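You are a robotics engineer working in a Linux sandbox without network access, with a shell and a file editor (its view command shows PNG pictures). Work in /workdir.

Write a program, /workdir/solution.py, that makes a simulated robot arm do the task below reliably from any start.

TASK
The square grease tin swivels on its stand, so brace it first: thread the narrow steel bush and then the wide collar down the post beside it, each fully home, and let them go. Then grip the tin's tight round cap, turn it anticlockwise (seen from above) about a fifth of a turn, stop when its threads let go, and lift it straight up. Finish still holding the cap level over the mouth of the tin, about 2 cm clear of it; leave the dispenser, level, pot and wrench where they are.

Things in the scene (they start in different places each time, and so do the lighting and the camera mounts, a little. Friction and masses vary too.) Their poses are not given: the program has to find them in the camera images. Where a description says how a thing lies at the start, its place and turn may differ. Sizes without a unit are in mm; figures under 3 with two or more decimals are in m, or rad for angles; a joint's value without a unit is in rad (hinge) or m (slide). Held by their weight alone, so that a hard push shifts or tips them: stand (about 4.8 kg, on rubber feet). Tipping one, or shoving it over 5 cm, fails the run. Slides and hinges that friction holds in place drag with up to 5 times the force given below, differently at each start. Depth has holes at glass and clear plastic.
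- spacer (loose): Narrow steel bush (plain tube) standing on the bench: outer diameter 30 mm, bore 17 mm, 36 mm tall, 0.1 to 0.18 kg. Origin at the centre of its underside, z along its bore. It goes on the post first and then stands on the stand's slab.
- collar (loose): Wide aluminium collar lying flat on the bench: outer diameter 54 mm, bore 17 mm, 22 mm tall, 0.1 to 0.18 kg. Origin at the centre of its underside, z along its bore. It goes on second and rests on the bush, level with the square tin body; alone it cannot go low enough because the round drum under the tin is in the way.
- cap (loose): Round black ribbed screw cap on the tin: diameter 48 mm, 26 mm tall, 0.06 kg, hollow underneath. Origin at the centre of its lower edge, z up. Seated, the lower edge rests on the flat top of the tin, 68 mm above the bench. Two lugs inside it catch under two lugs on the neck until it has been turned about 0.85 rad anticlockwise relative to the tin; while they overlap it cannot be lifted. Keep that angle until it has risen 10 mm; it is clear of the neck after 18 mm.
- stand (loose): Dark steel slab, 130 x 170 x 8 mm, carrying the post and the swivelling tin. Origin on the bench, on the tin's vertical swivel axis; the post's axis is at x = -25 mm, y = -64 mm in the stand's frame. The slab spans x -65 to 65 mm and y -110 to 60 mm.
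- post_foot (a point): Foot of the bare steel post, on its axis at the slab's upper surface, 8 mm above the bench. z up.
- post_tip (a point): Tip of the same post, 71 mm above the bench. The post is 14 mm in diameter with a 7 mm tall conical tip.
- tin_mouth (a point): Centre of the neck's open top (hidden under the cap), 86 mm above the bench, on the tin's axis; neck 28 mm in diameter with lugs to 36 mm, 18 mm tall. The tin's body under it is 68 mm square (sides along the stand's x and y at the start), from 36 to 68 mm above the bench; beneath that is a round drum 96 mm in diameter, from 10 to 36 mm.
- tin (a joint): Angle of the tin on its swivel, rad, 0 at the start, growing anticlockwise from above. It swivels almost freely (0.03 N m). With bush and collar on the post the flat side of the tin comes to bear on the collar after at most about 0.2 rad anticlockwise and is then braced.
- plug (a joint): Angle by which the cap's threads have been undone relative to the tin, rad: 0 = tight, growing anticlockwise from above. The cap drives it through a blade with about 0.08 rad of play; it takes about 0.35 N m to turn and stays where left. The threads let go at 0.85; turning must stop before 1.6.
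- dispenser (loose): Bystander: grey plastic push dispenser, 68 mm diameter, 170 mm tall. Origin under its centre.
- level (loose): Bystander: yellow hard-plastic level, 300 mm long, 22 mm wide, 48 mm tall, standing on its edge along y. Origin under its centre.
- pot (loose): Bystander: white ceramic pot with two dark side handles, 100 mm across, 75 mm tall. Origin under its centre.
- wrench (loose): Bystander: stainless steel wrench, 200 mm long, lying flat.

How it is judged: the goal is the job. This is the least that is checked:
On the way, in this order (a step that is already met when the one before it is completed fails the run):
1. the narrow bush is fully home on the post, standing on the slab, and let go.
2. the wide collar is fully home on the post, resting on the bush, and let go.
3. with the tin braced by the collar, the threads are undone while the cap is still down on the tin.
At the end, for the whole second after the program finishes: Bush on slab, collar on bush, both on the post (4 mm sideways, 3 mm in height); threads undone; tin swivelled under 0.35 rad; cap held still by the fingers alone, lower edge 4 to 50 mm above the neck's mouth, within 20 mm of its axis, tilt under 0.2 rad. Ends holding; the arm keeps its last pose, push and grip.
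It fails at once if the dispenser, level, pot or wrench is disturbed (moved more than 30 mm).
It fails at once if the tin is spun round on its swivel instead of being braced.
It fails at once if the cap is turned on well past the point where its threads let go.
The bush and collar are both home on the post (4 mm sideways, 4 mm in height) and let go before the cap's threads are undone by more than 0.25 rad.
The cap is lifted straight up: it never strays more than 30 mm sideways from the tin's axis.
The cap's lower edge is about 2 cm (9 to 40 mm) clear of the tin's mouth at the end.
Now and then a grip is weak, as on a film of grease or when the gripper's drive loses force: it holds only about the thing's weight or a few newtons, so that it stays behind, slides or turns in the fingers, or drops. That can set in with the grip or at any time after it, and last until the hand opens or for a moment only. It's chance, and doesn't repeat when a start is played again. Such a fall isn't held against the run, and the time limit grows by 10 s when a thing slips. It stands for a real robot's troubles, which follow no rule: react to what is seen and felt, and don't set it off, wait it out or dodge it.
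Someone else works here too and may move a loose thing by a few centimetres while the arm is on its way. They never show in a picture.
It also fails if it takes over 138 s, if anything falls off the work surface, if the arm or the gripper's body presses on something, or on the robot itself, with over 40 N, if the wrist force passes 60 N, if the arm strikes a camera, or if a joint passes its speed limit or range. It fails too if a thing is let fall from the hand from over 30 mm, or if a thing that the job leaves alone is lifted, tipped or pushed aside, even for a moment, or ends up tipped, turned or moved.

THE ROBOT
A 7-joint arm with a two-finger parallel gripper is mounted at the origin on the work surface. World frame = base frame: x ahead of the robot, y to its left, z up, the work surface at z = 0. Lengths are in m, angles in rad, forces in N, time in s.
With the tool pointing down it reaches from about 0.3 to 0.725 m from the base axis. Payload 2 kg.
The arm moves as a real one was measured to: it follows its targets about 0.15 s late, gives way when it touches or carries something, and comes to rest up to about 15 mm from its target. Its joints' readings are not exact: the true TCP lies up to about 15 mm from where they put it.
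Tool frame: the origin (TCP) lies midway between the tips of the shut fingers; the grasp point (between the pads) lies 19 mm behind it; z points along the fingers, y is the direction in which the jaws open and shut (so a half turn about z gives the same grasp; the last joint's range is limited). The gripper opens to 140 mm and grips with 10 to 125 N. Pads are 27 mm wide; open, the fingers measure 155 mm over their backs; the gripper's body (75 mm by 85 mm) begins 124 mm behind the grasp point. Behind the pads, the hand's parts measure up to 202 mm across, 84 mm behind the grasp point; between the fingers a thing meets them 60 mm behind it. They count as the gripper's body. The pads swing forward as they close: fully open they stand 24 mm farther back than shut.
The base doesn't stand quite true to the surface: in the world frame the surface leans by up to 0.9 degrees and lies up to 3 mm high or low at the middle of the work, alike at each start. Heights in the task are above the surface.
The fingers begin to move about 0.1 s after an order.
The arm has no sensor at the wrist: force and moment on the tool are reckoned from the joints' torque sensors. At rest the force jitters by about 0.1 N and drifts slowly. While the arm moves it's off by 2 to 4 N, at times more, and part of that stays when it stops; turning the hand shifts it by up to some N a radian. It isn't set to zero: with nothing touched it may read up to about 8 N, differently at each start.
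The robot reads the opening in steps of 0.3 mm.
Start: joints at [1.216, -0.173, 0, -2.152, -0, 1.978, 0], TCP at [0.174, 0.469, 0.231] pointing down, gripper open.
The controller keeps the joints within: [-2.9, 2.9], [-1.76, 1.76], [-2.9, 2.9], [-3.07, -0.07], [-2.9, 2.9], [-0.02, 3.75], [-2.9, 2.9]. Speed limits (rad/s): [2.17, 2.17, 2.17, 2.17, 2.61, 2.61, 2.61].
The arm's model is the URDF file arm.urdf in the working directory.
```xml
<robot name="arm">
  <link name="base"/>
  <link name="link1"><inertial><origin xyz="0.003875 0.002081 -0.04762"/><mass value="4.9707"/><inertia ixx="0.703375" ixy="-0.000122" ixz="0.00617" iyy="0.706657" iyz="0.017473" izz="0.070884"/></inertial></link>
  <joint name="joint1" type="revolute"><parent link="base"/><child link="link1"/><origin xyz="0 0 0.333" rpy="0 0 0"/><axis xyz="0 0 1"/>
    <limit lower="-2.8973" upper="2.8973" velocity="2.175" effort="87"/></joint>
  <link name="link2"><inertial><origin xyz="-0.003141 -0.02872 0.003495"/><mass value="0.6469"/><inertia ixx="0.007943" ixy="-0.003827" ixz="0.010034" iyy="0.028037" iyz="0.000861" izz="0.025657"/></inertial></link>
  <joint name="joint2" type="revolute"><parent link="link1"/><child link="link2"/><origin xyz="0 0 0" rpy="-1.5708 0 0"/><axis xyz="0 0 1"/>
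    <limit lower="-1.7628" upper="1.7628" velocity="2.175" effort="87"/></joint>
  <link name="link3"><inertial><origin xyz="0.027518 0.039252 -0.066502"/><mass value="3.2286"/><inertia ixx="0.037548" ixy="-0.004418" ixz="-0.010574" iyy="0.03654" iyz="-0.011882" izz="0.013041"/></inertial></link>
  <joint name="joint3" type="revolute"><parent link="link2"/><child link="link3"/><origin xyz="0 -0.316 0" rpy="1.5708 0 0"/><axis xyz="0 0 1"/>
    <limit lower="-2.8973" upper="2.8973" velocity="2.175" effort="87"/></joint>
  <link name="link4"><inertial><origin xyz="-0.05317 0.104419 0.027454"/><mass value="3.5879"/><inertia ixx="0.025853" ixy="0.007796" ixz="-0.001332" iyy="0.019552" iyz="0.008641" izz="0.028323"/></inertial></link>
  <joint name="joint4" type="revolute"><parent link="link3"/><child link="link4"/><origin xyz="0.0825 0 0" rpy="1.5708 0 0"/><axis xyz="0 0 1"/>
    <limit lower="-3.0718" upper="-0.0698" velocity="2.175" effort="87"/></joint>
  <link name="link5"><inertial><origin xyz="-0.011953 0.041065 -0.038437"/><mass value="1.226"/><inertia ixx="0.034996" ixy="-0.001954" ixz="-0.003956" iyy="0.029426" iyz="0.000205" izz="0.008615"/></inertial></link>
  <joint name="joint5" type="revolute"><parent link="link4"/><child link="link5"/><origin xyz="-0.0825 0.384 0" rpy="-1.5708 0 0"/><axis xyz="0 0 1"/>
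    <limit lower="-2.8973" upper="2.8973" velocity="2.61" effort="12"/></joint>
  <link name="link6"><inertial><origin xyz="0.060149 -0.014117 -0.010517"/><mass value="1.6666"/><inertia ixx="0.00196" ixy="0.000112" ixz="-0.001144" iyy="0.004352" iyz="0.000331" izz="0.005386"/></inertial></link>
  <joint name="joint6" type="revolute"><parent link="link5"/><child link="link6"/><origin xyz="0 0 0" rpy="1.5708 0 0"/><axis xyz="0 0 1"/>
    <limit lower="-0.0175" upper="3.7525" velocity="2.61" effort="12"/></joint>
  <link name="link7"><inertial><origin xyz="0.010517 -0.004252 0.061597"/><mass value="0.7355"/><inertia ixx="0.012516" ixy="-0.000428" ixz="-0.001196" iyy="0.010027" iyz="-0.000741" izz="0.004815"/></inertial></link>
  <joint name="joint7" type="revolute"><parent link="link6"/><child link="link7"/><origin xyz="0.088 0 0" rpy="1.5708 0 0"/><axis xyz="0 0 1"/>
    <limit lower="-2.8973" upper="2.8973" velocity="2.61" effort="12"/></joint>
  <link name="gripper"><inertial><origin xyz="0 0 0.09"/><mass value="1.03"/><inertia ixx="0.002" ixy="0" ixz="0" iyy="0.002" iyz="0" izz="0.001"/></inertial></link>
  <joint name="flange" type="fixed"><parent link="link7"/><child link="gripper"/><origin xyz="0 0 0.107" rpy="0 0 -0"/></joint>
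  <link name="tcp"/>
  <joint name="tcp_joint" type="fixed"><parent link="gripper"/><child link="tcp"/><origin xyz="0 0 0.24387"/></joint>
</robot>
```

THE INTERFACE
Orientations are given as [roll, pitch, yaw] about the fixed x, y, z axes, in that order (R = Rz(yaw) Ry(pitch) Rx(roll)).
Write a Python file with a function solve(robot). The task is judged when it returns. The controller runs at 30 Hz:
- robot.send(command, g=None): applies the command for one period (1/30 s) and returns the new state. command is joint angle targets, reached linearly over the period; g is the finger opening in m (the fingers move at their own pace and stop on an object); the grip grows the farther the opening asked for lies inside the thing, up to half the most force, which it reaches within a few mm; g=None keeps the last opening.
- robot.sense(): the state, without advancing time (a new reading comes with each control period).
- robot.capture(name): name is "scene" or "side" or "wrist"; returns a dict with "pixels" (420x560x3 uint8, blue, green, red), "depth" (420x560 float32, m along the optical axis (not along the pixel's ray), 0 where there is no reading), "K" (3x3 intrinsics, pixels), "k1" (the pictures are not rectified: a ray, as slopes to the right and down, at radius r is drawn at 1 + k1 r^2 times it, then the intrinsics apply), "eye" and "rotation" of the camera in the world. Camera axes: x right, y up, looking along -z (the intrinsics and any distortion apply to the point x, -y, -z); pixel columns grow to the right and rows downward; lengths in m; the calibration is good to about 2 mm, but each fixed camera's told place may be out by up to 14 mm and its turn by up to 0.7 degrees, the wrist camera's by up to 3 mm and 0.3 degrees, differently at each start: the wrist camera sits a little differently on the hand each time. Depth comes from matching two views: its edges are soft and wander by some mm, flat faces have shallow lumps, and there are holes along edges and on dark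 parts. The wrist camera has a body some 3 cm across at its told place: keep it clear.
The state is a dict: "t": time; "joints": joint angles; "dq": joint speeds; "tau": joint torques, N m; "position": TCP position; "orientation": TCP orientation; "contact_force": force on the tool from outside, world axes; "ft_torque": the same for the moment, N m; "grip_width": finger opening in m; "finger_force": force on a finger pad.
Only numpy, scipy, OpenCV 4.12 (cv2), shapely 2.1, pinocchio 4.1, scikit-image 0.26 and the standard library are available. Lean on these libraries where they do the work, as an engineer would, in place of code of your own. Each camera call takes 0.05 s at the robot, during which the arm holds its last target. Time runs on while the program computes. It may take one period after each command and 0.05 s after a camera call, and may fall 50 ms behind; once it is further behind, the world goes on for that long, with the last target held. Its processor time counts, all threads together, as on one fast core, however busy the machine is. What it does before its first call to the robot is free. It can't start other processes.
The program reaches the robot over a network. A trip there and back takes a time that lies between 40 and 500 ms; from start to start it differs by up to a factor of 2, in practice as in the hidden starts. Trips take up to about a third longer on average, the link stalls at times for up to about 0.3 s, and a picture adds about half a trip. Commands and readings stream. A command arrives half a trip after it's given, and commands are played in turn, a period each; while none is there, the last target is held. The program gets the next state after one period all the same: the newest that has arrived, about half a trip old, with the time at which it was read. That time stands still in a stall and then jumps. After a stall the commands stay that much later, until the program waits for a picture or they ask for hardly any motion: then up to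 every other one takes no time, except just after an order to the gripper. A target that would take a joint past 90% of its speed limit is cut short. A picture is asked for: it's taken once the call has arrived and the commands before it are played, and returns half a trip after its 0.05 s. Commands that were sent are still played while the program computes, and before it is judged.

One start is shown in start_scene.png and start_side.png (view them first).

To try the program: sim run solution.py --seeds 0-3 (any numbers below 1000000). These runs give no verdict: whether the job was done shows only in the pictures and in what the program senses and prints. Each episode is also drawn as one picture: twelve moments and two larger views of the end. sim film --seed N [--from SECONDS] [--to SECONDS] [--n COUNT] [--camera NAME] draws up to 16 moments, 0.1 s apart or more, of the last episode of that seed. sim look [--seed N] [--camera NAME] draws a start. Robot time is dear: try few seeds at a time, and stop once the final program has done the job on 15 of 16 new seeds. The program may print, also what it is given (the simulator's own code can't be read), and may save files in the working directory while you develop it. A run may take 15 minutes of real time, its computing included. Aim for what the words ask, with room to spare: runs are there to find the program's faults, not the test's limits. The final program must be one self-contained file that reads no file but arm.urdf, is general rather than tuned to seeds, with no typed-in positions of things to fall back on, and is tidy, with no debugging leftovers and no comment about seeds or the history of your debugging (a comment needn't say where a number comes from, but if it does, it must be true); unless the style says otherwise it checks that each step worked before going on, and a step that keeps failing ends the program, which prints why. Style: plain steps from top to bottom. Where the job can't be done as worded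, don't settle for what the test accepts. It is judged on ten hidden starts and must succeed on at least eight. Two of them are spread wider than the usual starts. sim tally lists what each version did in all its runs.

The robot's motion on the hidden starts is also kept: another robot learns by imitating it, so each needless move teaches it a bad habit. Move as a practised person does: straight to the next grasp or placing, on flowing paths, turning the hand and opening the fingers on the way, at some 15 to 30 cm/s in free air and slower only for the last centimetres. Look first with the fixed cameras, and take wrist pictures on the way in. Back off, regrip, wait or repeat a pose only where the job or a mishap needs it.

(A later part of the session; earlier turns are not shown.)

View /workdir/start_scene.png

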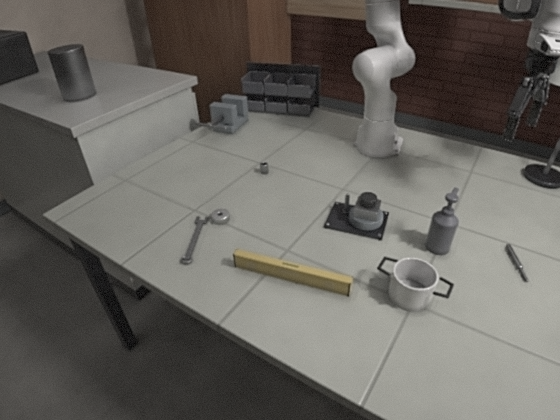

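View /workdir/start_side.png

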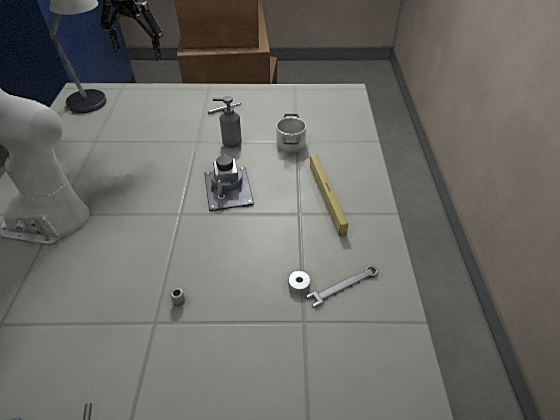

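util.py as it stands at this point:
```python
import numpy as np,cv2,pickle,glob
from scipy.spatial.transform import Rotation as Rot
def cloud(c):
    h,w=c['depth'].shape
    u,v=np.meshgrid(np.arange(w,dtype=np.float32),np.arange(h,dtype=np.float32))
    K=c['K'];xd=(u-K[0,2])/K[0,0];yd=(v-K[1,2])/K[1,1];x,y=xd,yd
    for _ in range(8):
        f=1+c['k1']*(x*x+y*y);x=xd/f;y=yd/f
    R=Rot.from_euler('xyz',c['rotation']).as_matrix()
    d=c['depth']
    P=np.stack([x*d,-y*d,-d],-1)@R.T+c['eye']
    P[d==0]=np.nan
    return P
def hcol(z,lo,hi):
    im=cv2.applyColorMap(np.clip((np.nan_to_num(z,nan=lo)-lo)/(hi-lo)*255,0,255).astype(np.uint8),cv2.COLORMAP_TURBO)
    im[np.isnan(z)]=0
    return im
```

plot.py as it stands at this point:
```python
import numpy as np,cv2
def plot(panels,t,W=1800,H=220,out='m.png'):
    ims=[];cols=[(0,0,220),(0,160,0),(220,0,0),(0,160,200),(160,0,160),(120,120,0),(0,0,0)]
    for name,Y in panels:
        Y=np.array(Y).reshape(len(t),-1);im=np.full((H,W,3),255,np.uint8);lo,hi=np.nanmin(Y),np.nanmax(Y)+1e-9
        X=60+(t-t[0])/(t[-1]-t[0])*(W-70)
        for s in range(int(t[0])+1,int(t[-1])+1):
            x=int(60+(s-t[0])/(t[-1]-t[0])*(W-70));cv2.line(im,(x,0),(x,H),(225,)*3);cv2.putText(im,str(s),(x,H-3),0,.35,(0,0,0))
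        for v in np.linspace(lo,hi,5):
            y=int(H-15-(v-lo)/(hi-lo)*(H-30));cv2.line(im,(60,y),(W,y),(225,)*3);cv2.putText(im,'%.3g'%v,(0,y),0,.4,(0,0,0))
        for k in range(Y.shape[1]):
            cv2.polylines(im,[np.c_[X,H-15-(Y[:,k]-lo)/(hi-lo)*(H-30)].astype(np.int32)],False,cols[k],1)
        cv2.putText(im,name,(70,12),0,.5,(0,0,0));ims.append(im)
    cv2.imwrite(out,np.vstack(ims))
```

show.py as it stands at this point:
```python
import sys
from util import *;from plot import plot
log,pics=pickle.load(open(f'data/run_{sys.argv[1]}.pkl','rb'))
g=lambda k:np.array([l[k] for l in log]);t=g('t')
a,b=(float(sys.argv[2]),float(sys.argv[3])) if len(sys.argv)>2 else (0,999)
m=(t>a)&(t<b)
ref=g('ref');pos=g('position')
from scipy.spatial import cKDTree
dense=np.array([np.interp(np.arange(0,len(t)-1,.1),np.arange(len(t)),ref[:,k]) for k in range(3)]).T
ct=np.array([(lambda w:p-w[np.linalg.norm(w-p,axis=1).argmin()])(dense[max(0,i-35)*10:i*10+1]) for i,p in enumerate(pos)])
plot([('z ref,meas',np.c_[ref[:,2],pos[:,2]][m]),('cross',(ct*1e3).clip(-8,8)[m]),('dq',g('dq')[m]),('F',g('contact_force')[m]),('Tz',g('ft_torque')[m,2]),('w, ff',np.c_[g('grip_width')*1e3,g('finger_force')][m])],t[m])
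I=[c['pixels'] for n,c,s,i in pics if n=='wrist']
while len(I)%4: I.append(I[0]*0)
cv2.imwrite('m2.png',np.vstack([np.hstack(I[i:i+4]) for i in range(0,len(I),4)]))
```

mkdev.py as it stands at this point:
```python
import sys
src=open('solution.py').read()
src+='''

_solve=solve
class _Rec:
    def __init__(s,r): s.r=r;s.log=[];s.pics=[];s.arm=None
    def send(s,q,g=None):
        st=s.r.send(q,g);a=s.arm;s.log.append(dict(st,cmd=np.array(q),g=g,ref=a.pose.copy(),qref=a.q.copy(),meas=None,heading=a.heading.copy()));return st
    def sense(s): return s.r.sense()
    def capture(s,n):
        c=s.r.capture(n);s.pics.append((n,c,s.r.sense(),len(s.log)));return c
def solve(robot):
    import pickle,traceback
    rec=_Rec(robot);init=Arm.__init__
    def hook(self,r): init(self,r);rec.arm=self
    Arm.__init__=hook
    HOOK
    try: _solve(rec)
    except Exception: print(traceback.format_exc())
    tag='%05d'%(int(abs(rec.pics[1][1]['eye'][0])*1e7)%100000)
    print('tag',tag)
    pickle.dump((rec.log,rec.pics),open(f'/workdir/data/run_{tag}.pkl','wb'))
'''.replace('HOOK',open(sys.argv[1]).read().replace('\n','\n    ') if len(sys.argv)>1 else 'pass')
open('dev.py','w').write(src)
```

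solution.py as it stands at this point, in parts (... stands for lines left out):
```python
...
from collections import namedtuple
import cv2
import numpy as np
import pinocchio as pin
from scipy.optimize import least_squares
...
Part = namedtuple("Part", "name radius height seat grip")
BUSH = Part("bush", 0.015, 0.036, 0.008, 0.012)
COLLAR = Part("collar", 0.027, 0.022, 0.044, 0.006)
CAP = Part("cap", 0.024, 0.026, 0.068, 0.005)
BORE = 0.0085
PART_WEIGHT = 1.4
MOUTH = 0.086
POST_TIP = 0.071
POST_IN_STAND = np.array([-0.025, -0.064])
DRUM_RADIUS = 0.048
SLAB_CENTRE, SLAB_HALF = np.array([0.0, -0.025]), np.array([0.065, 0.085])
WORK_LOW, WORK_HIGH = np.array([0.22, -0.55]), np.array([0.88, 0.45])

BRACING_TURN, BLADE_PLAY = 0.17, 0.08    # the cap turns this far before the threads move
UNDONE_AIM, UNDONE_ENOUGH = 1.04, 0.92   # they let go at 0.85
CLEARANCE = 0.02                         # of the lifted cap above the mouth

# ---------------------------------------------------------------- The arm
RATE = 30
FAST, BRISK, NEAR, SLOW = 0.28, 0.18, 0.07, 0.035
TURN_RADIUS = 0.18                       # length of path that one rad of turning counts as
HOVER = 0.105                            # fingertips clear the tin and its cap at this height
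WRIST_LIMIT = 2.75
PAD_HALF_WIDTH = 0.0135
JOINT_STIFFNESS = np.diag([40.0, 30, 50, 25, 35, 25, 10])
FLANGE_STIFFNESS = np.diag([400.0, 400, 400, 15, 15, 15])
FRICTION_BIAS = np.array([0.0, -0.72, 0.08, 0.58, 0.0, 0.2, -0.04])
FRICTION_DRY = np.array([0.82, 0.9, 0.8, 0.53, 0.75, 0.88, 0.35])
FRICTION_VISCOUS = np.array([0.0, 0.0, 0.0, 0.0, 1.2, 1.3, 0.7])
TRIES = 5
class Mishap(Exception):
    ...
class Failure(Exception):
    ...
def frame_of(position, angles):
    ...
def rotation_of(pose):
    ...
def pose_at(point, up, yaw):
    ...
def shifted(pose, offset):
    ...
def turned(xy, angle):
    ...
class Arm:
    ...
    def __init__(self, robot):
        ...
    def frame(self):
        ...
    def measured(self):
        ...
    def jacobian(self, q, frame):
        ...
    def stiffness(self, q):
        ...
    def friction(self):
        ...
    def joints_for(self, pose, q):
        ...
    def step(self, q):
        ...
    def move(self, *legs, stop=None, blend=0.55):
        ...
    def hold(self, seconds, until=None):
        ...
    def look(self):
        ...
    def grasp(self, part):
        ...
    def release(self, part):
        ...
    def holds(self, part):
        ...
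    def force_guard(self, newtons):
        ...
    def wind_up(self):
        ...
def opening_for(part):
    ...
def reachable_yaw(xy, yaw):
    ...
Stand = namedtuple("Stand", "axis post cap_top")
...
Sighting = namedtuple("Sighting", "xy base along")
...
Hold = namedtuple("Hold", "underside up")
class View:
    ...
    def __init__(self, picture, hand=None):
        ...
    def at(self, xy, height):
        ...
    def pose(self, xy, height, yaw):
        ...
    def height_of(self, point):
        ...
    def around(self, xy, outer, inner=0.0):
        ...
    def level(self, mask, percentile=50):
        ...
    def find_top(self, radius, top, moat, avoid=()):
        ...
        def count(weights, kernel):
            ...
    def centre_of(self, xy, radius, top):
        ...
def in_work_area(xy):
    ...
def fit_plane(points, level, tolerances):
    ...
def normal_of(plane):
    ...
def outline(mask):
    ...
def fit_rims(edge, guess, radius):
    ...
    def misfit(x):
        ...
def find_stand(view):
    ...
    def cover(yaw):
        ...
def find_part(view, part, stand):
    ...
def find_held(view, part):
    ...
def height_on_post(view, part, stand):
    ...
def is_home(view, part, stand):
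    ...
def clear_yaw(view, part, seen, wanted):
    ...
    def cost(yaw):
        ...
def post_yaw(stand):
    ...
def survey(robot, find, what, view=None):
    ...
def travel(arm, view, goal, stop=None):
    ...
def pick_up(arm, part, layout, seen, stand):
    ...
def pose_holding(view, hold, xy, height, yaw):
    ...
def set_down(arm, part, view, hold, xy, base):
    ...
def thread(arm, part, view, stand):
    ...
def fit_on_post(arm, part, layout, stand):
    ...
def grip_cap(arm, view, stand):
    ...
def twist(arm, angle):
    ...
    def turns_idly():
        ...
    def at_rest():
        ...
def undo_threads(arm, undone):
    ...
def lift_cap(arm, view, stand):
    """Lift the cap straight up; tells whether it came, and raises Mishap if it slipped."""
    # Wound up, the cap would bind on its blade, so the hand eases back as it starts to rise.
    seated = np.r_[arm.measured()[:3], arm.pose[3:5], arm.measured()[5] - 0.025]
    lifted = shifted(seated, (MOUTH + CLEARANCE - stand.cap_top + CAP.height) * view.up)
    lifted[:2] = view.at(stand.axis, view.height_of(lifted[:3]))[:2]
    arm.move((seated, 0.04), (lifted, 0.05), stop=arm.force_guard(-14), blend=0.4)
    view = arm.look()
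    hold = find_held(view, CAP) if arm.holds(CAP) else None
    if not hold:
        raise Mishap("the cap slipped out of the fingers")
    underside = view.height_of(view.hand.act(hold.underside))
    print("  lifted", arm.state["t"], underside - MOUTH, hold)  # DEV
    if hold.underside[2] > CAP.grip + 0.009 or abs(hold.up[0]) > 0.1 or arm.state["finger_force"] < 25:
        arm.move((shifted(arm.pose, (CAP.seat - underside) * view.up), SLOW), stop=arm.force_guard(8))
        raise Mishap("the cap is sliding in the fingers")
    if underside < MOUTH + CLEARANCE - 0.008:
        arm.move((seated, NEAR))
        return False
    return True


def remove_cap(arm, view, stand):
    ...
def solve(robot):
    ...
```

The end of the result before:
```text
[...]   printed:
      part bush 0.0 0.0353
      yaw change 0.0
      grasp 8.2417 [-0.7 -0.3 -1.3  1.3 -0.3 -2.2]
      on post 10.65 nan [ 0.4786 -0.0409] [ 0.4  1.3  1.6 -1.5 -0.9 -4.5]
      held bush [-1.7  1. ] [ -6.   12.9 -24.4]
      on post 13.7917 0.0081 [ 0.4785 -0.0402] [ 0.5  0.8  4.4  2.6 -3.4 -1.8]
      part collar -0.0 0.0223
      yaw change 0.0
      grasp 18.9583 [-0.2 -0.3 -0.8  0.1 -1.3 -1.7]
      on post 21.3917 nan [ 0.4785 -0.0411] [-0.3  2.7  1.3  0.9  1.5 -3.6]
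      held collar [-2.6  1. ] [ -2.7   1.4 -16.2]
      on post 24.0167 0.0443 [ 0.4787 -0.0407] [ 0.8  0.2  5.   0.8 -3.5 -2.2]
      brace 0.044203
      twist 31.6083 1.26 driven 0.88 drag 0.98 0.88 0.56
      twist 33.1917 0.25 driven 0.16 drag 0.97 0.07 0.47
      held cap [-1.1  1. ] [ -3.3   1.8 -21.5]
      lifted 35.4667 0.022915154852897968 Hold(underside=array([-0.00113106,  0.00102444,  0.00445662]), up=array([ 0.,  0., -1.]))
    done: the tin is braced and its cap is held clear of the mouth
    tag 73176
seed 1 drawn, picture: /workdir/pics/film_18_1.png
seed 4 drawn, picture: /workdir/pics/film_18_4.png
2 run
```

```bash
cd /workdir; python3 -c "
from util import *;from plot import plot
ims=[]
for tag,t0 in(('20237',37),('73176',27.5)):
    log,pics=pickle.load(open(f'data/run_{tag}.pkl','rb'));log=[l for l in log if l['t']>t0]
    g=lambda k:np.array([l[k] for l in log]);t=g('t')
    plot([('Tz, yaw',np.c_[-g('ft_torque')[:,2],g('joints')[0,6]-g('joints')[:,6]]),('F',g('contact_force')),('dp',(g('position')-g('position')[40]).clip(-.006,.006)*1e3)],t,H=230);ims.append(cv2.imread('m.png'))
cv2.imwrite('m3.png',np.vstack(ims))
"; python3 show.py 20237 6 25
```

View /workdir/m3.png

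View /workdir/m.png

View /workdir/pics/film_18_1.png

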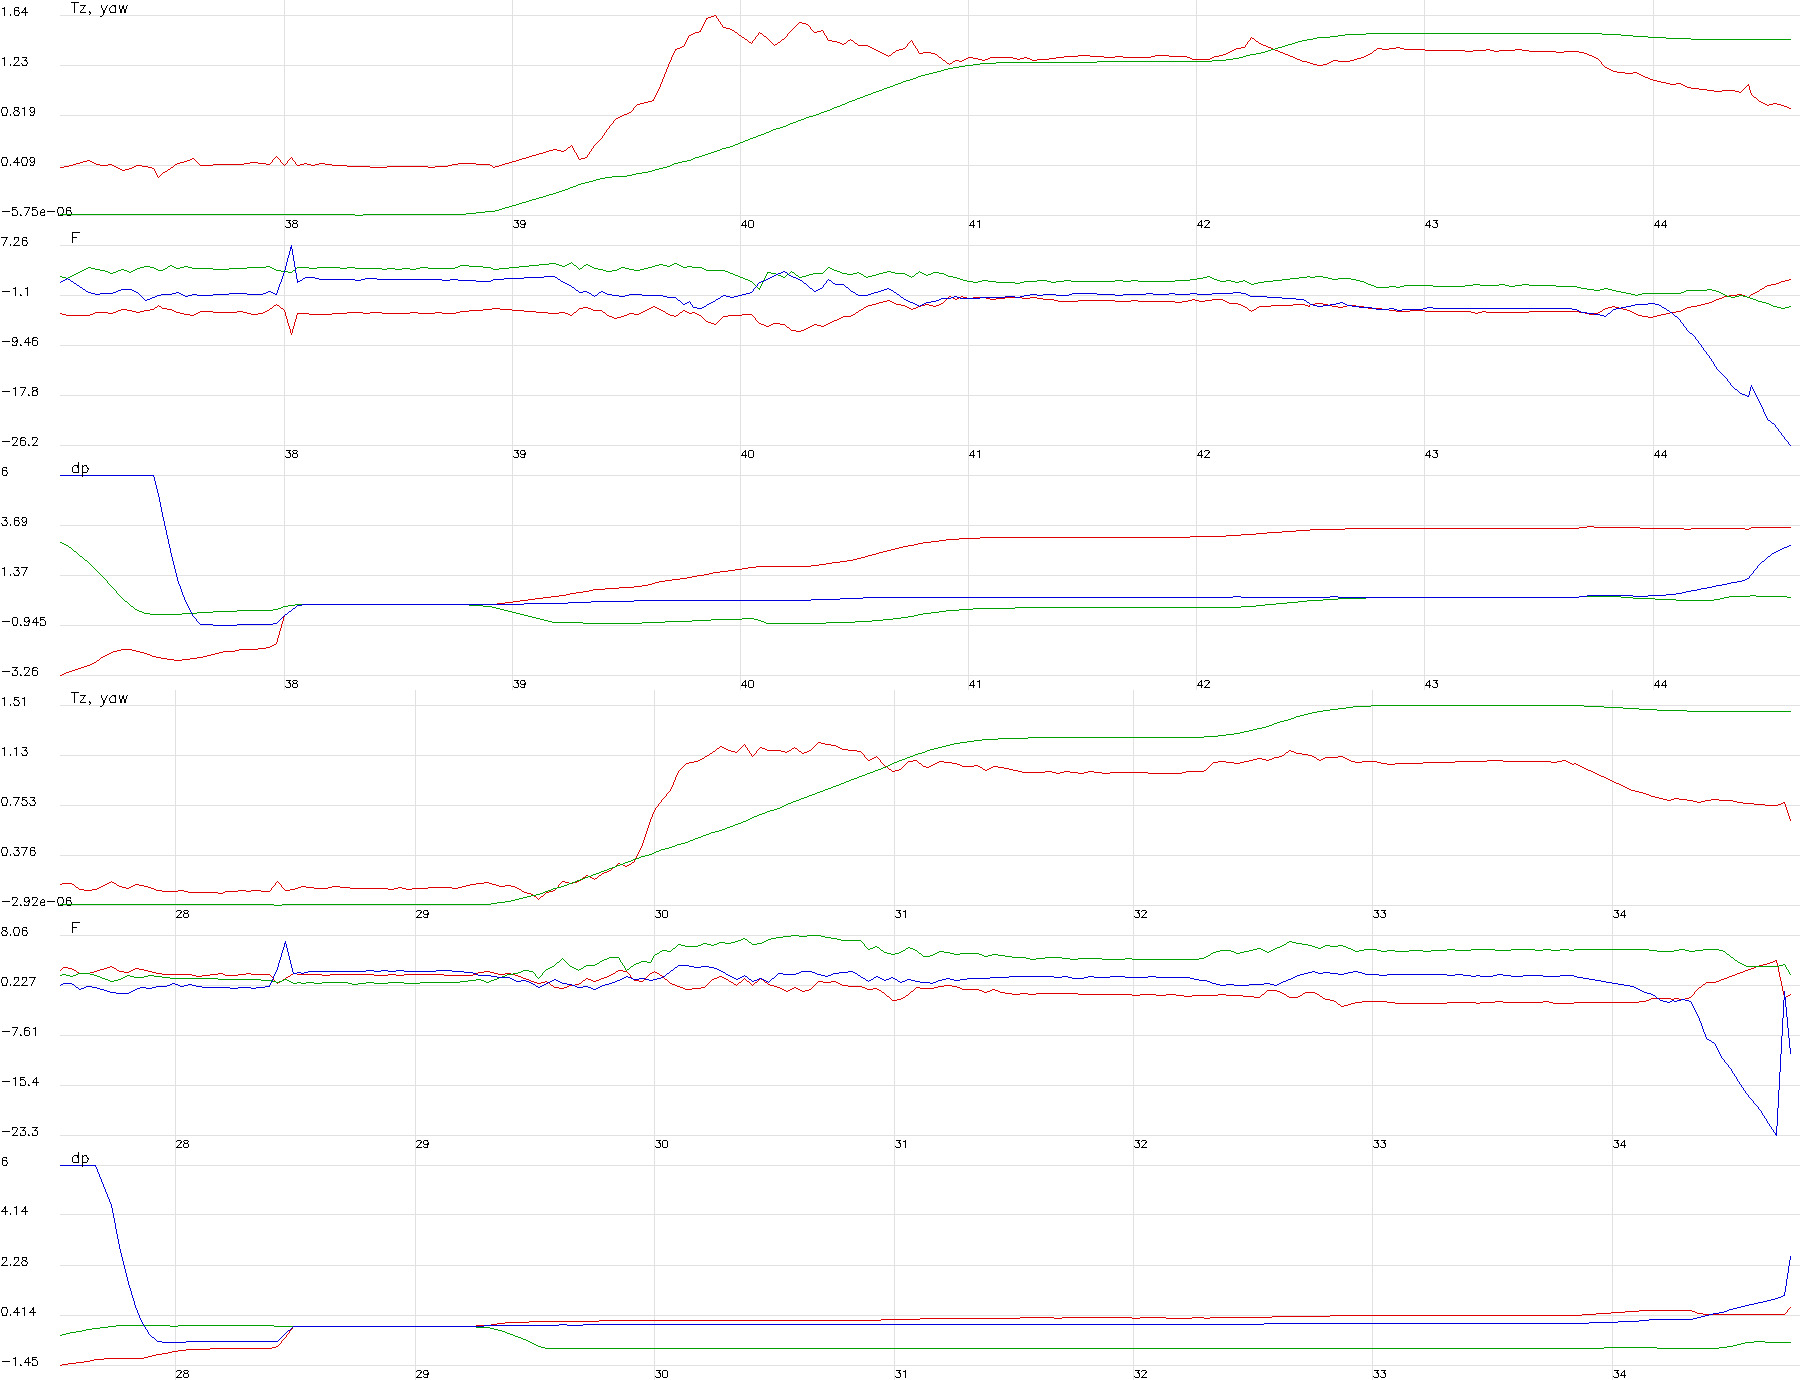

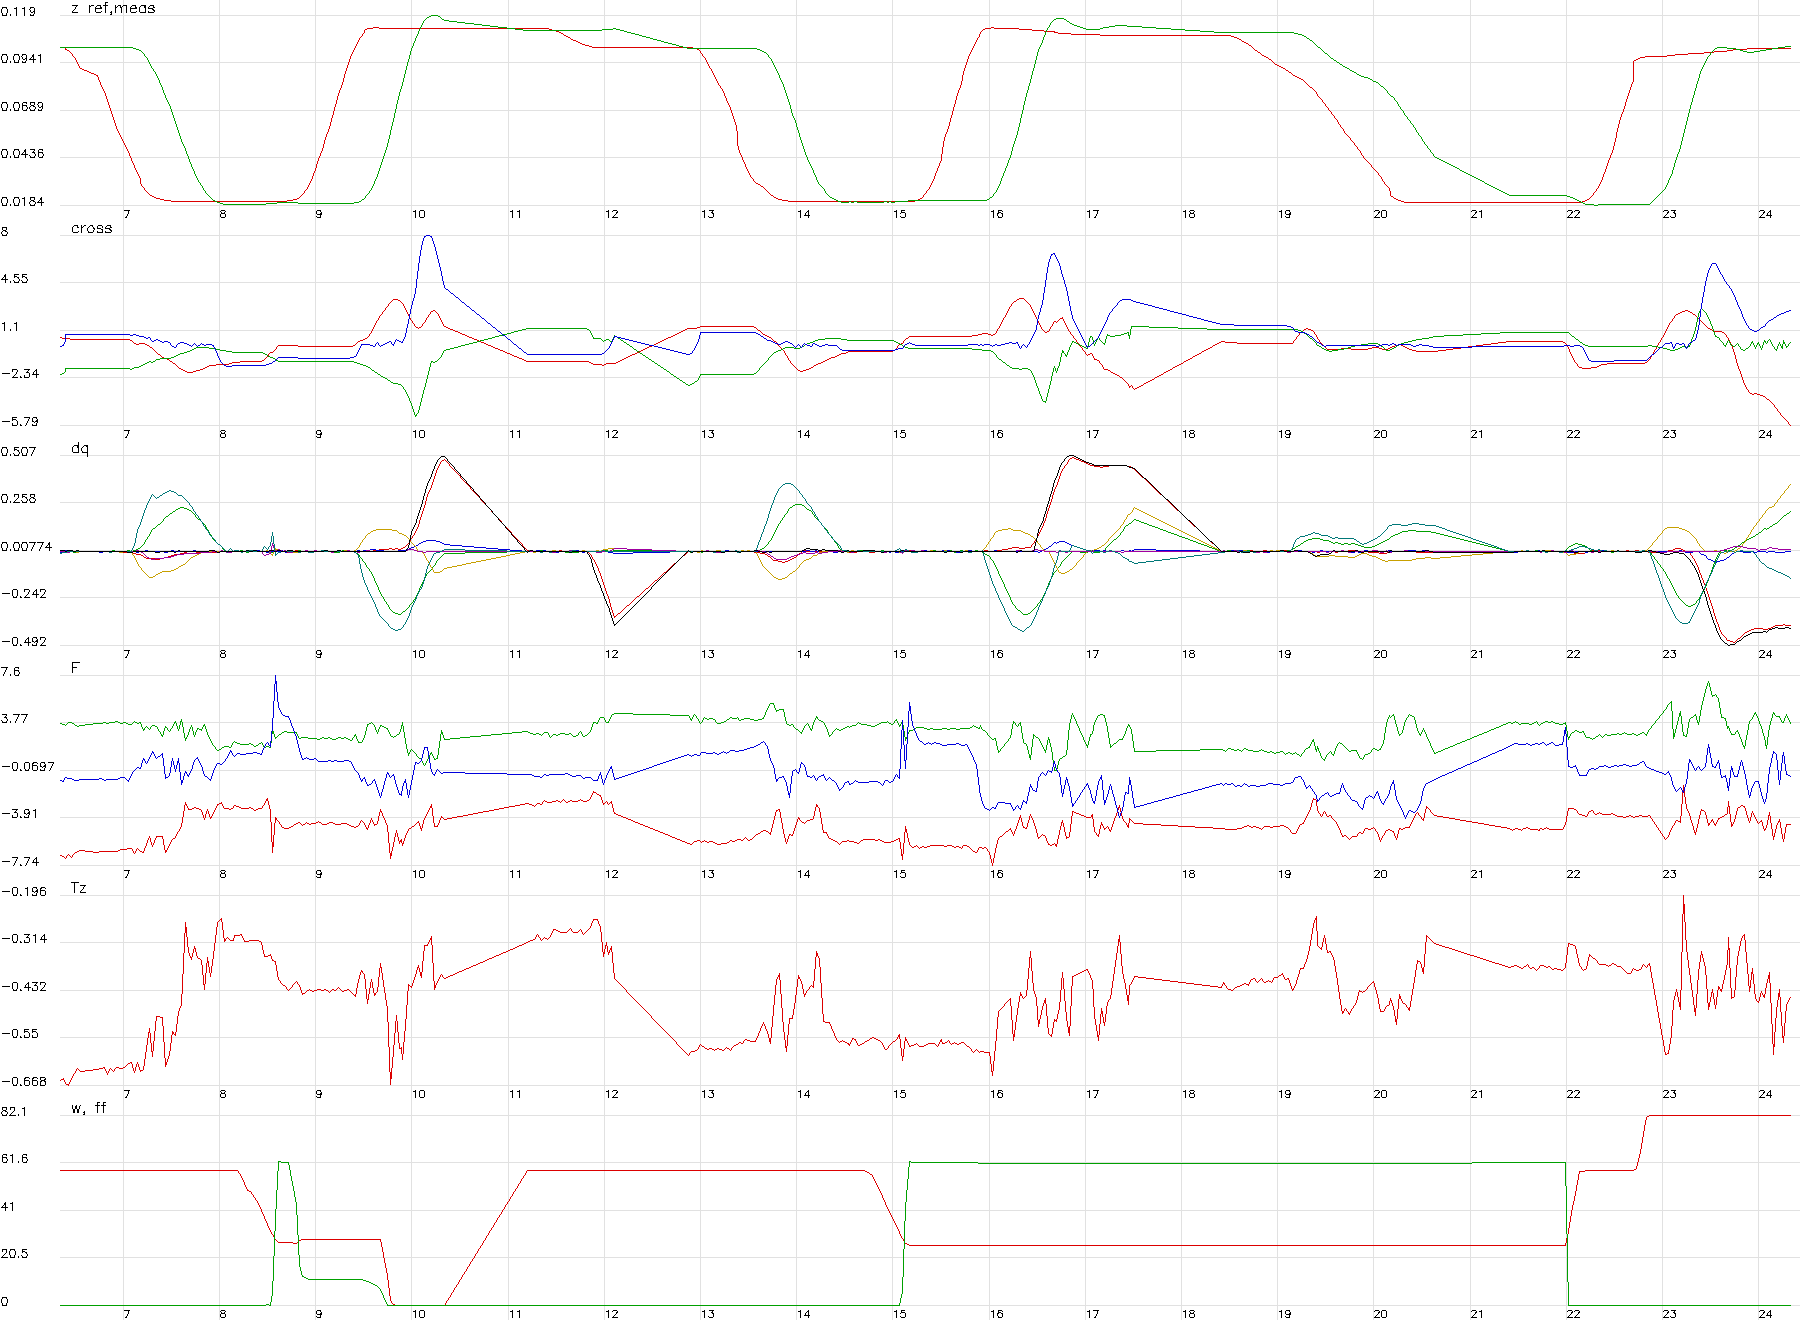

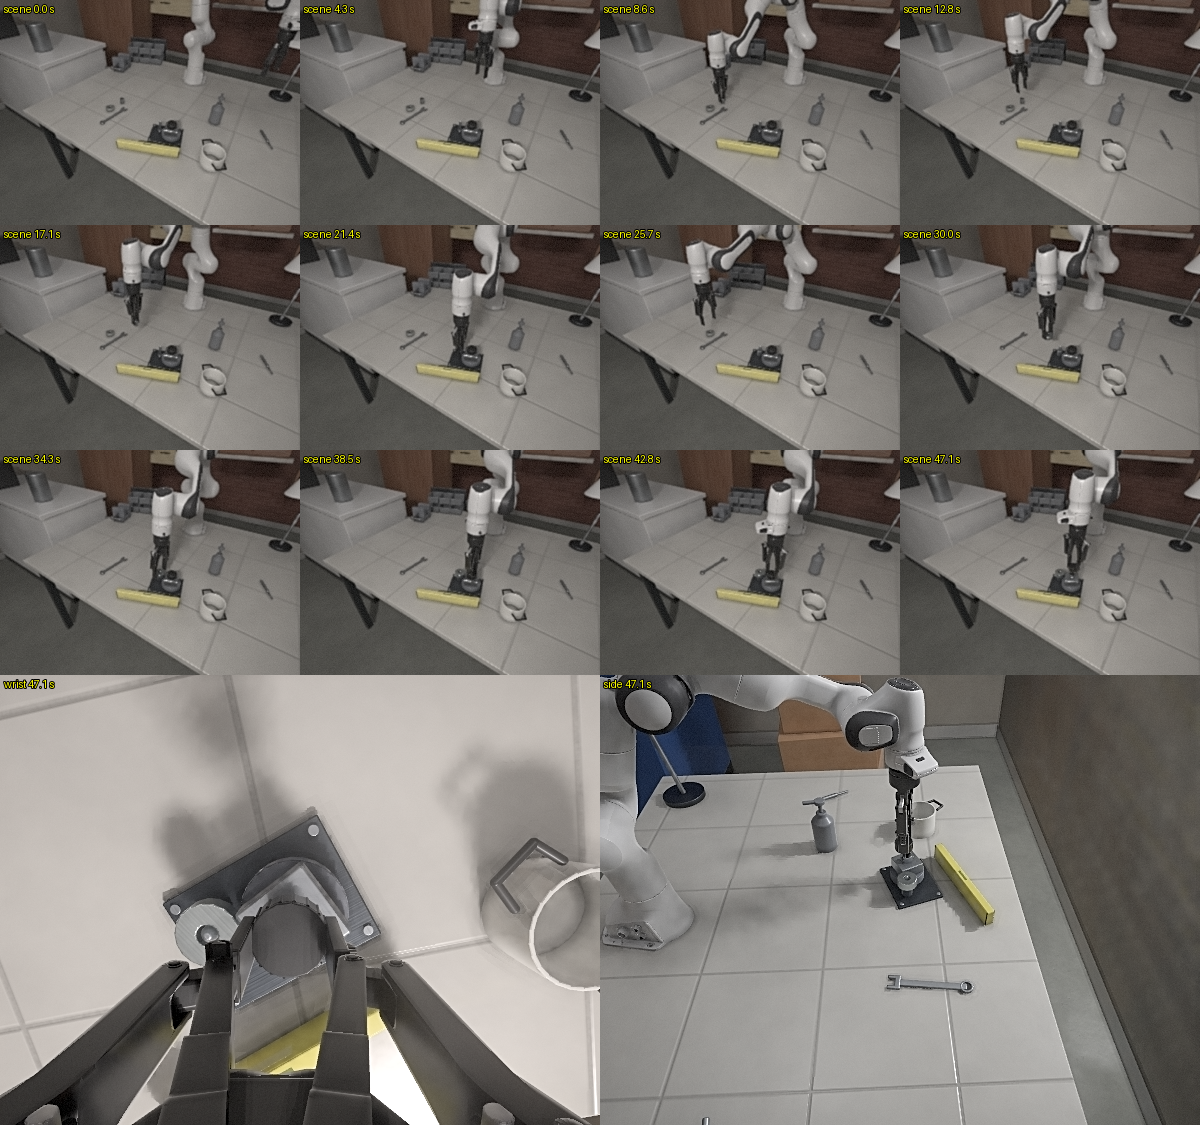

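```bash
cd /workdir; python3 - <<'E'
s=open('solution.py').read()
s=s.replace("arm.measured()[5] - 0.025]","arm.measured()[5] - 0.04 - 0.17 * arm.wind_up()]")
s=s.replace("BRACING_TURN, BLADE_PLAY = 0.17, 0.08 ","BRACING_TURN, BLADE_PLAY = 0.30, 0.08 ")
open('solution.py','w').write(s)
E
cat > hook_plug.py <<'E'
global twist,lift_cap
_tw,_lc=twist,lift_cap
def twist(arm,a):
    arm.look();r=_tw(arm,a);arm.look();return r
def lift_cap(arm,view,stand):
    r=_lc(arm,view,stand)
    arm.move((shifted(arm.pose,rotation_of(arm.pose)[:,0]*.06),.1));arm.hold(.3);arm.look();return r
E
python3 mkdev.py hook_plug.py; sim run dev.py --seeds 4-5 | grep -v "  top"
```

```text
seed 4: ran (40.14 s, 0.2 s of it while the program computed)
  peaks (forces smoothed over 0.04 s; joint_speed as a share of its limit): {'wrist_N': 11.52, 'joint_speed': 0.3}
  printed:
      part bush 0.0 0.0353
      yaw change 0.0
      grasp 8.225 [-0.7 -0.3 -1.3  1.3 -0.3 -2.2]
      on post 10.65 nan [ 0.4786 -0.0409] [ 0.4  1.1  1.5 -1.5 -0.9 -4.8]
      held bush [-1.7  1.2] [ -8.7   6.7 -24.4]
      on post 13.7833 0.0081 [ 0.4783 -0.0399] [ 0.5  0.8  4.3  2.6 -3.3 -1.8]
      part collar -0.0 0.0223
      yaw change 0.0
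      grasp 18.9583 [-0.2 -0.4 -0.8  0.  -1.3 -1.7]
      on post 21.3833 nan [ 0.4787 -0.0413] [-0.4  2.9  1.3  0.9  1.6 -3.3]
      held collar [-2.6  1. ] [ -2.4   1.5 -16.2]
      on post 24.0083 0.0443 [ 0.4786 -0.0405] [ 0.7  0.2  5.   0.9 -3.4 -2.2]
      brace 0.04421714
      twist 32.5833 1.39 driven 1.04 drag 0.97 0.97 0.47
      held cap [-1.2  1. ] [ -2.    1.9 -21.6]
      lifted 36.3417 0.0203143321651503 Hold(underside=array([-0.00123865,  0.00096771,  0.00438032]), up=array([ 0.,  0., -1.]))
    done: the tin is braced and its cap is held clear of the mouth
    tag 73176
seed 5: ran (47.59 s, 0.21 s of it while the program computed)
  peaks (forces smoothed over 0.04 s; joint_speed as a share of its limit): {'wrist_N': 10.24, 'joint_speed': 0.29}
  printed:
      part bush 0.0 0.0353
      yaw change 0.0
      grasp 8.0167 [-1.  -0.8 -1.1 -1.3  0.7 -1.6]
      on post 10.7167 nan [0.5606 0.0551] [-0.5  2.1  0.8  1.6  2.5 -4.5]
      held bush [-2.8  0.2] [ -3.3   1.1 -24.1]
      on post 13.6833 0.0081 [0.5602 0.0562] [ 0.6  0.6  4.2  2.5 -3.3 -2.8]
      part collar 0.0 0.0222
      yaw change 0.0
      grasp 19.4083 [-0.3 -0.1 -1.   0.4 -1.9 -1.9]
      on post 22.45 nan [0.5605 0.055 ] [ 1.3  1.6  1.2  1.9 -2.1 -3.6]
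      held collar [-2.   0.1] [ -2.1   1.8 -15.9]
      on post 24.8833 0.0441 [0.56   0.0558] [ 0.6  0.9  4.8  3.9 -3.3 -2.2]
      brace 0.04417555
      twist 32.4 1.02 driven 0.2 drag 0.11 -0.04 0.2
    the cap turned in the fingers: gripping it again
      twist 37.5833 0.88 driven 0.55 drag 1.08 -0.03 0.63
      twist 40.45 0.37 driven 0.23 drag 1.09 -0.2 0.55
      held cap [-3.2  0.1] [ -3.1  -0.2 -21.6]
      lifted 43.9583 0.020221320855960637 Hold(underside=array([-3.20893641e-03,  6.59593188e-05,  4.42696034e-03]), up=array([ 0.,  0., -1.]))
    done: the tin is braced and its cap is held clear of the mouth
    tag 06677
seed 4 drawn, picture: /workdir/pics/film_20_4.png
seed 5 drawn, picture: /workdir/pics/film_20_5.png
2 run
```

```bash
cd /workdir; python3 -c "
from util import *;from plot import plot
ims=[];rows=[]
for tag,t0 in(('73176',28),('06677',28)):
    log,pics=pickle.load(open(f'data/run_{tag}.pkl','rb'));log=[l for l in log if l['t']>t0]
    g=lambda k:np.array([l[k] for l in log]);t=g('t')
    plot([('Tz, yaw',np.c_[-g('ft_torque')[:,2],g('joints')[0,6]-g('joints')[:,6]]),('F',g('contact_force')),('w',np.c_[g('grip_width')*1e3,g('finger_force')])],t,H=200);ims.append(cv2.imread('m.png'))
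    P=[p for p in pics if p[2]['t']>t0];print([round(p[2]['joints'][6],3) for p in P])
    rows.append(np.hstack([cv2.resize(p[1]['pixels'][170:310,200:350],None,fx=4,fy=4,interpolation=cv2.INTER_CUBIC) for p in P[:2]]+[cv2.resize(P[-1][1]['pixels'][70:210,200:350],None,fx=4,fy=4,interpolation=cv2.INTER_CUBIC)]))
cv2.imwrite('m3.png',np.vstack(ims));cv2.imwrite('m.png',np.vstack(rows))
"
```

View /workdir/m3.png

View /workdir/m.png

```text
[np.float64(2.31), np.float64(0.919), np.float64(1.118), np.float64(1.022)]
[np.float64(2.34), np.float64(1.32), np.float64(1.319), np.float64(0.437), np.float64(0.437), np.float64(0.064), np.float64(0.283), np.float64(0.259)]
```

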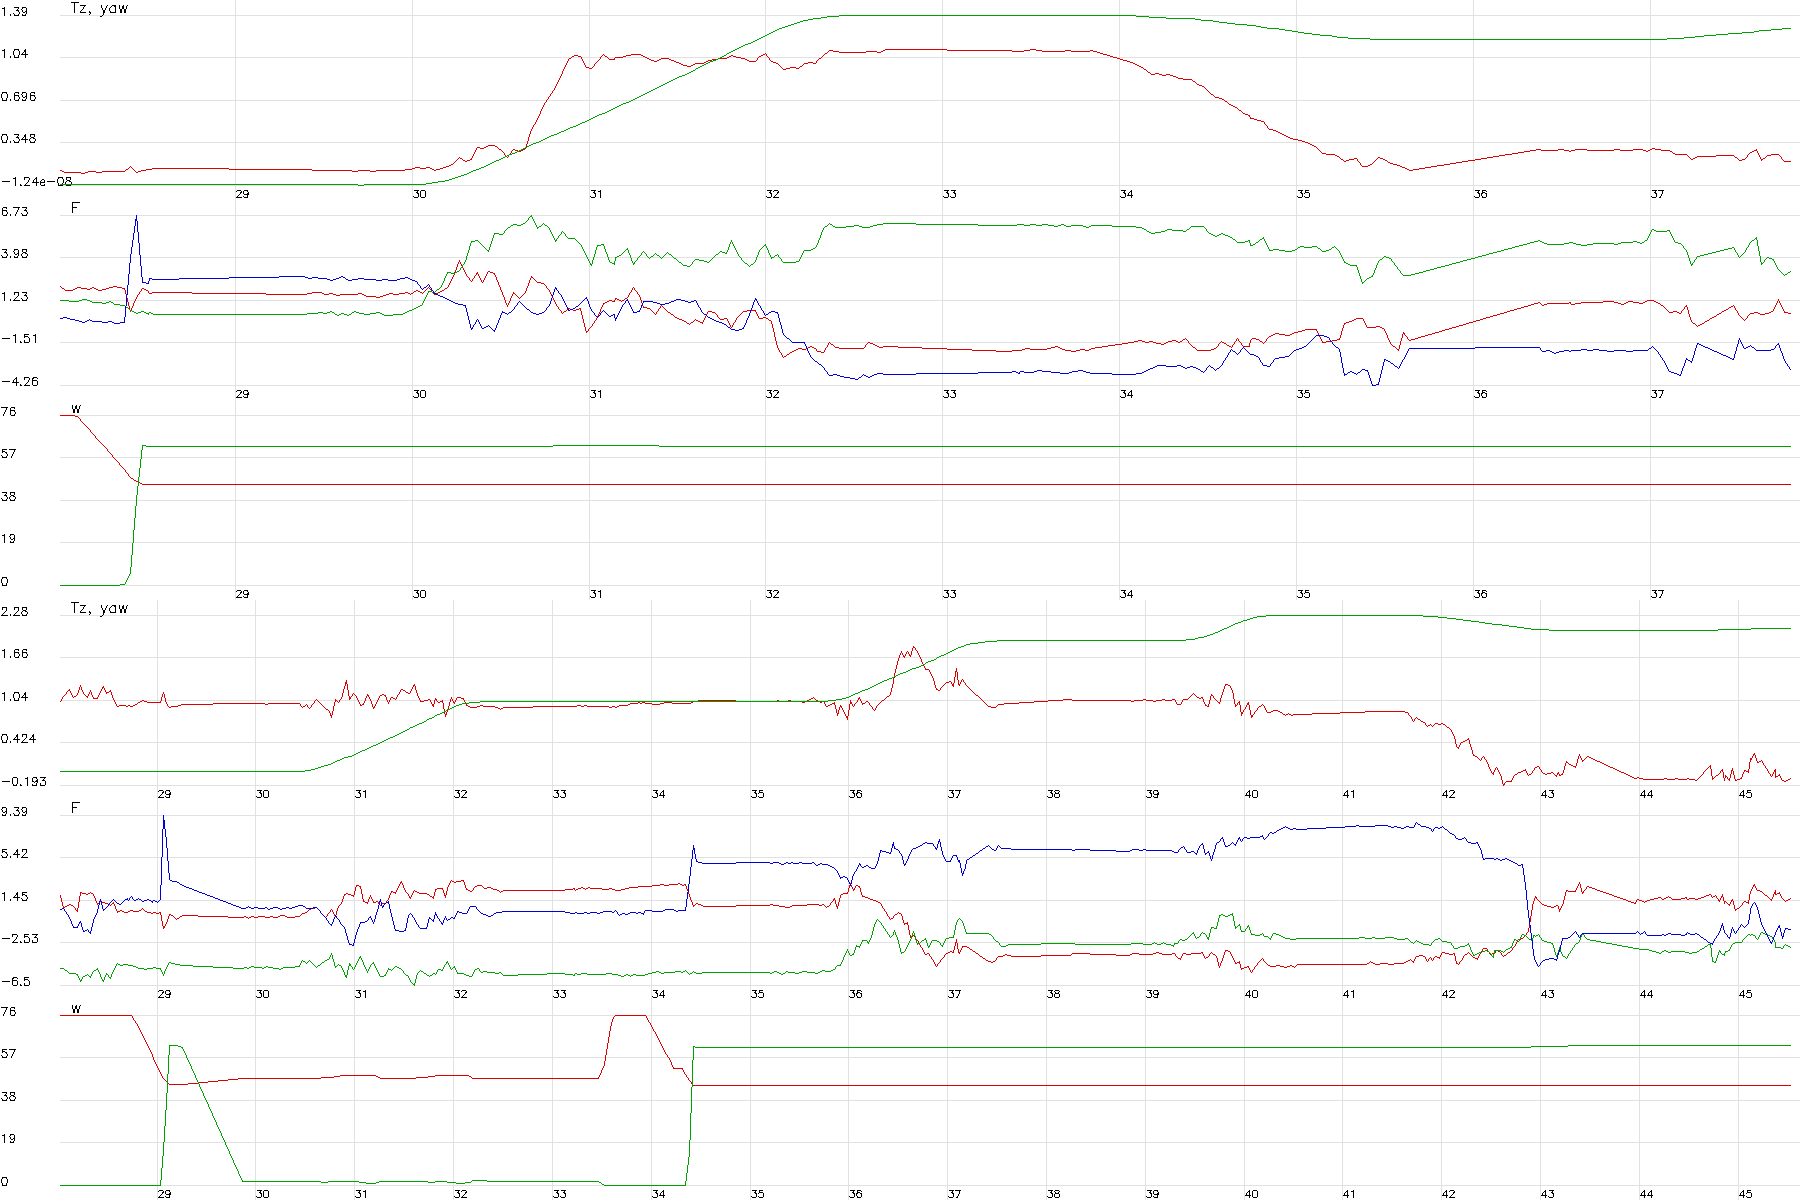

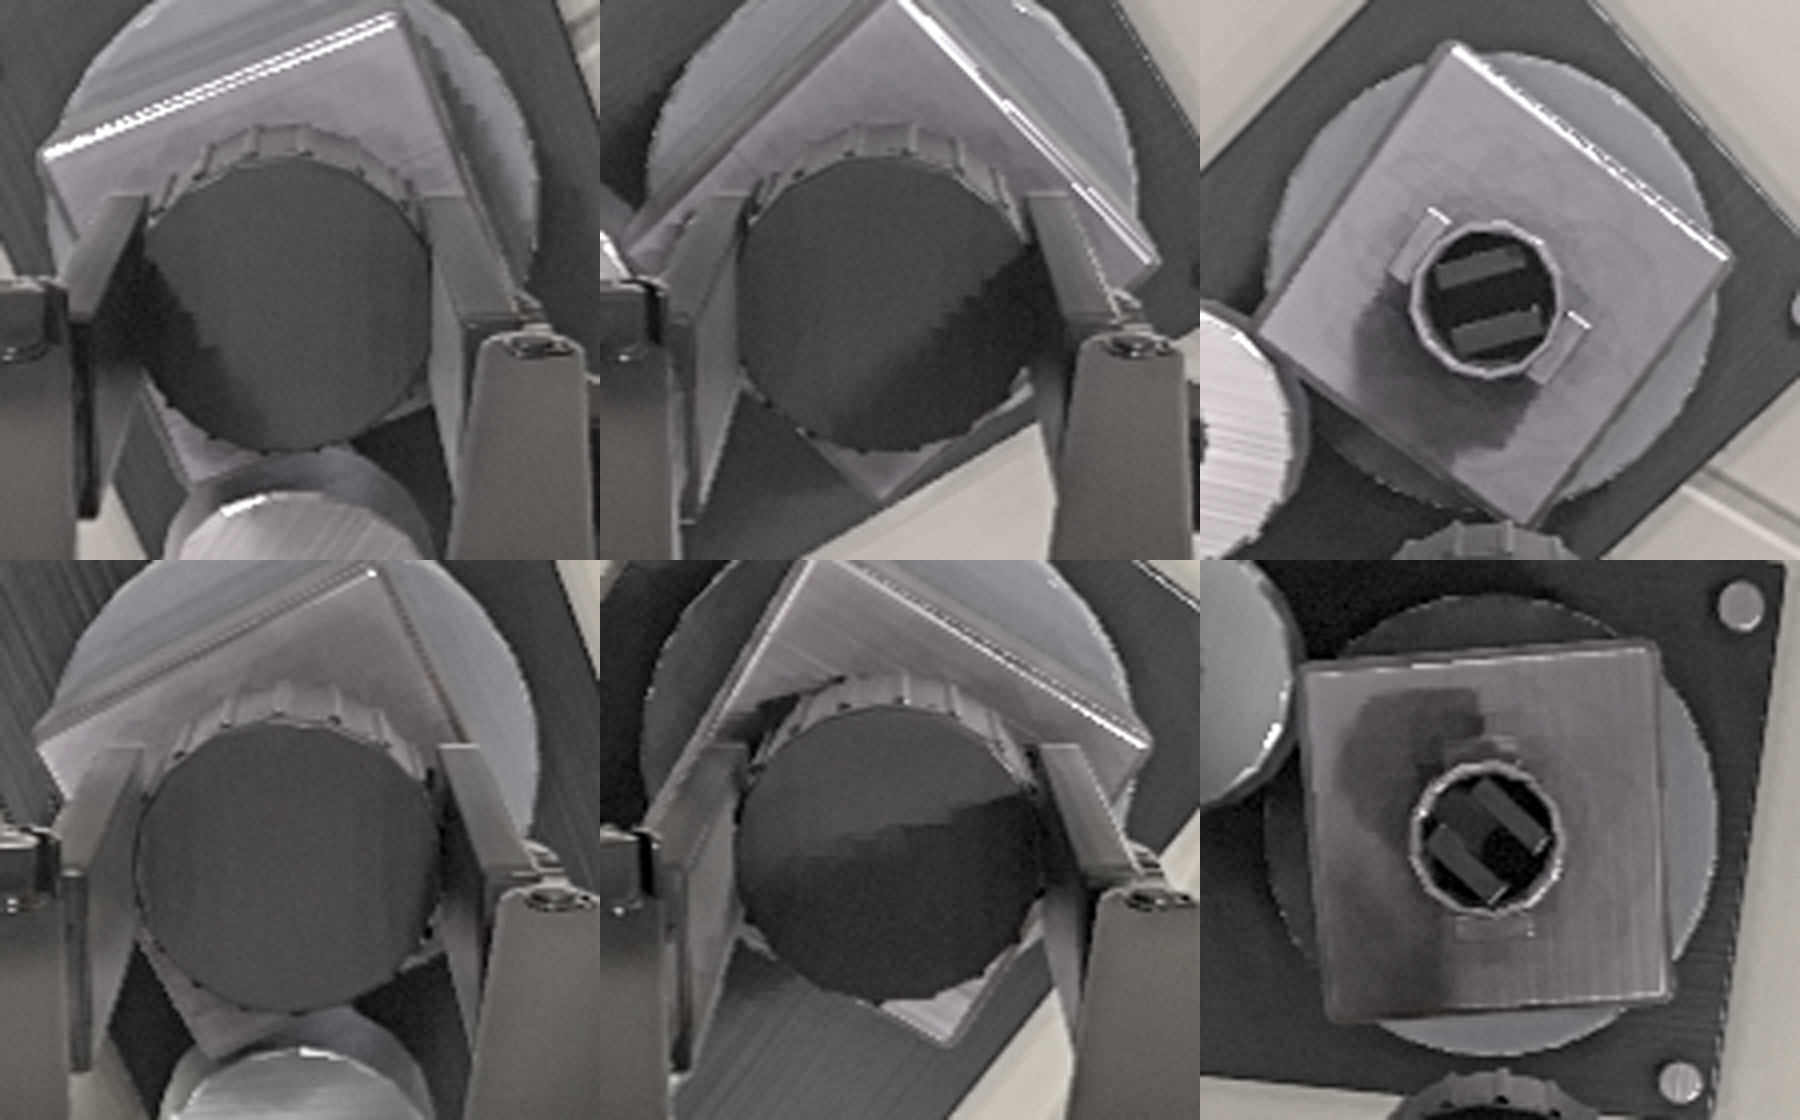

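```bash
cd /workdir; cat > plug.py <<'E'
from util import *
import solution as S,sys,io,contextlib
ims=[]
for tag in sys.argv[1:]:
    log,pics=pickle.load(open(f'data/run_{tag}.pkl','rb'));n,c,s,i=pics[-1]
    v=S.View(c,S.frame_of(s['position'],s['orientation']))
    R=Rot.from_euler('xyz',s['orientation']).as_matrix();guess=(s['position']-R[:,0]*.06)[:2]
    m=v.around(guess,.025)&(v.h>.083)&(v.h<.09);ax=v.xy[m].mean(0).astype(float)
    def warp(h,half,N=400):
        g=np.linspace(-half,half,N);X,Y=np.meshgrid(g,-g);o=v.at(ax,h);P=np.stack([X+o[0],Y+o[1],o[2]+X*v.plane[0]+Y*v.plane[1]],-1)
        L=(P-c['eye'])@Rot.from_euler('xyz',c['rotation']).as_matrix();x=L[...,0]/-L[...,2];y=L[...,1]/L[...,2];f=1+c['k1']*(x*x+y*y);K=c['K']
        return cv2.remap(c['pixels'],(K[0,0]*x*f+K[0,2]).astype('f4'),(K[0,0]*y*f+K[1,2]).astype('f4'),cv2.INTER_CUBIC),np.hypot(X,Y)
    def ang(im,m,k,sg):
        g=cv2.GaussianBlur(im.mean(2).astype('f4'),(0,0),sg);z=(cv2.Sobel(g,-1,1,0)-1j*cv2.Sobel(g,-1,0,1))[m]
        a=np.angle((abs(z)**2*(z/(abs(z)+1e-9))**k).sum())/k
        for _ in range(5):
            d=(np.angle(z)-a+np.pi/k)%(2*np.pi/k)-np.pi/k;w=abs(z)**2*(abs(d)<.25);a+=(w*d).sum()/w.sum()
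        return a
    im,r=warp(.068,.05);tin=ang(im,(r>.028)&(r<.042),4,3)
    im2,r2=warp(.082,.02);sl=ang(im2,r2<.008,2,6)
    with contextlib.redirect_stdout(io.StringIO()):
        n,c0,s0,_=[p for p in pics if p[0]=='wrist' and .04<p[2]['position'][2]<.06][0];st=S.find_stand(S.View(c0,S.frame_of(s0['position'],s0['orientation'])))
    d=st.post-st.axis;yaw=np.arctan2(d[1],d[0])-np.arctan2(-64,-25)
    t=(tin-yaw+.5)%(np.pi/2)-.5
    print(tag,'tin %.3f plug %.3f'%(t,(sl+np.pi/2-yaw-t)%np.pi))
    ims.append(np.vstack([im,np.clip(im2*1.8,0,255).astype('u1')]))
cv2.imwrite('m.png',np.hstack(ims))
E
python3 plug.py 73176 06677
```

View /workdir/m.png

```text
73176 tin 0.171 plug 0.897
06677 tin 0.145 plug 0.791
```

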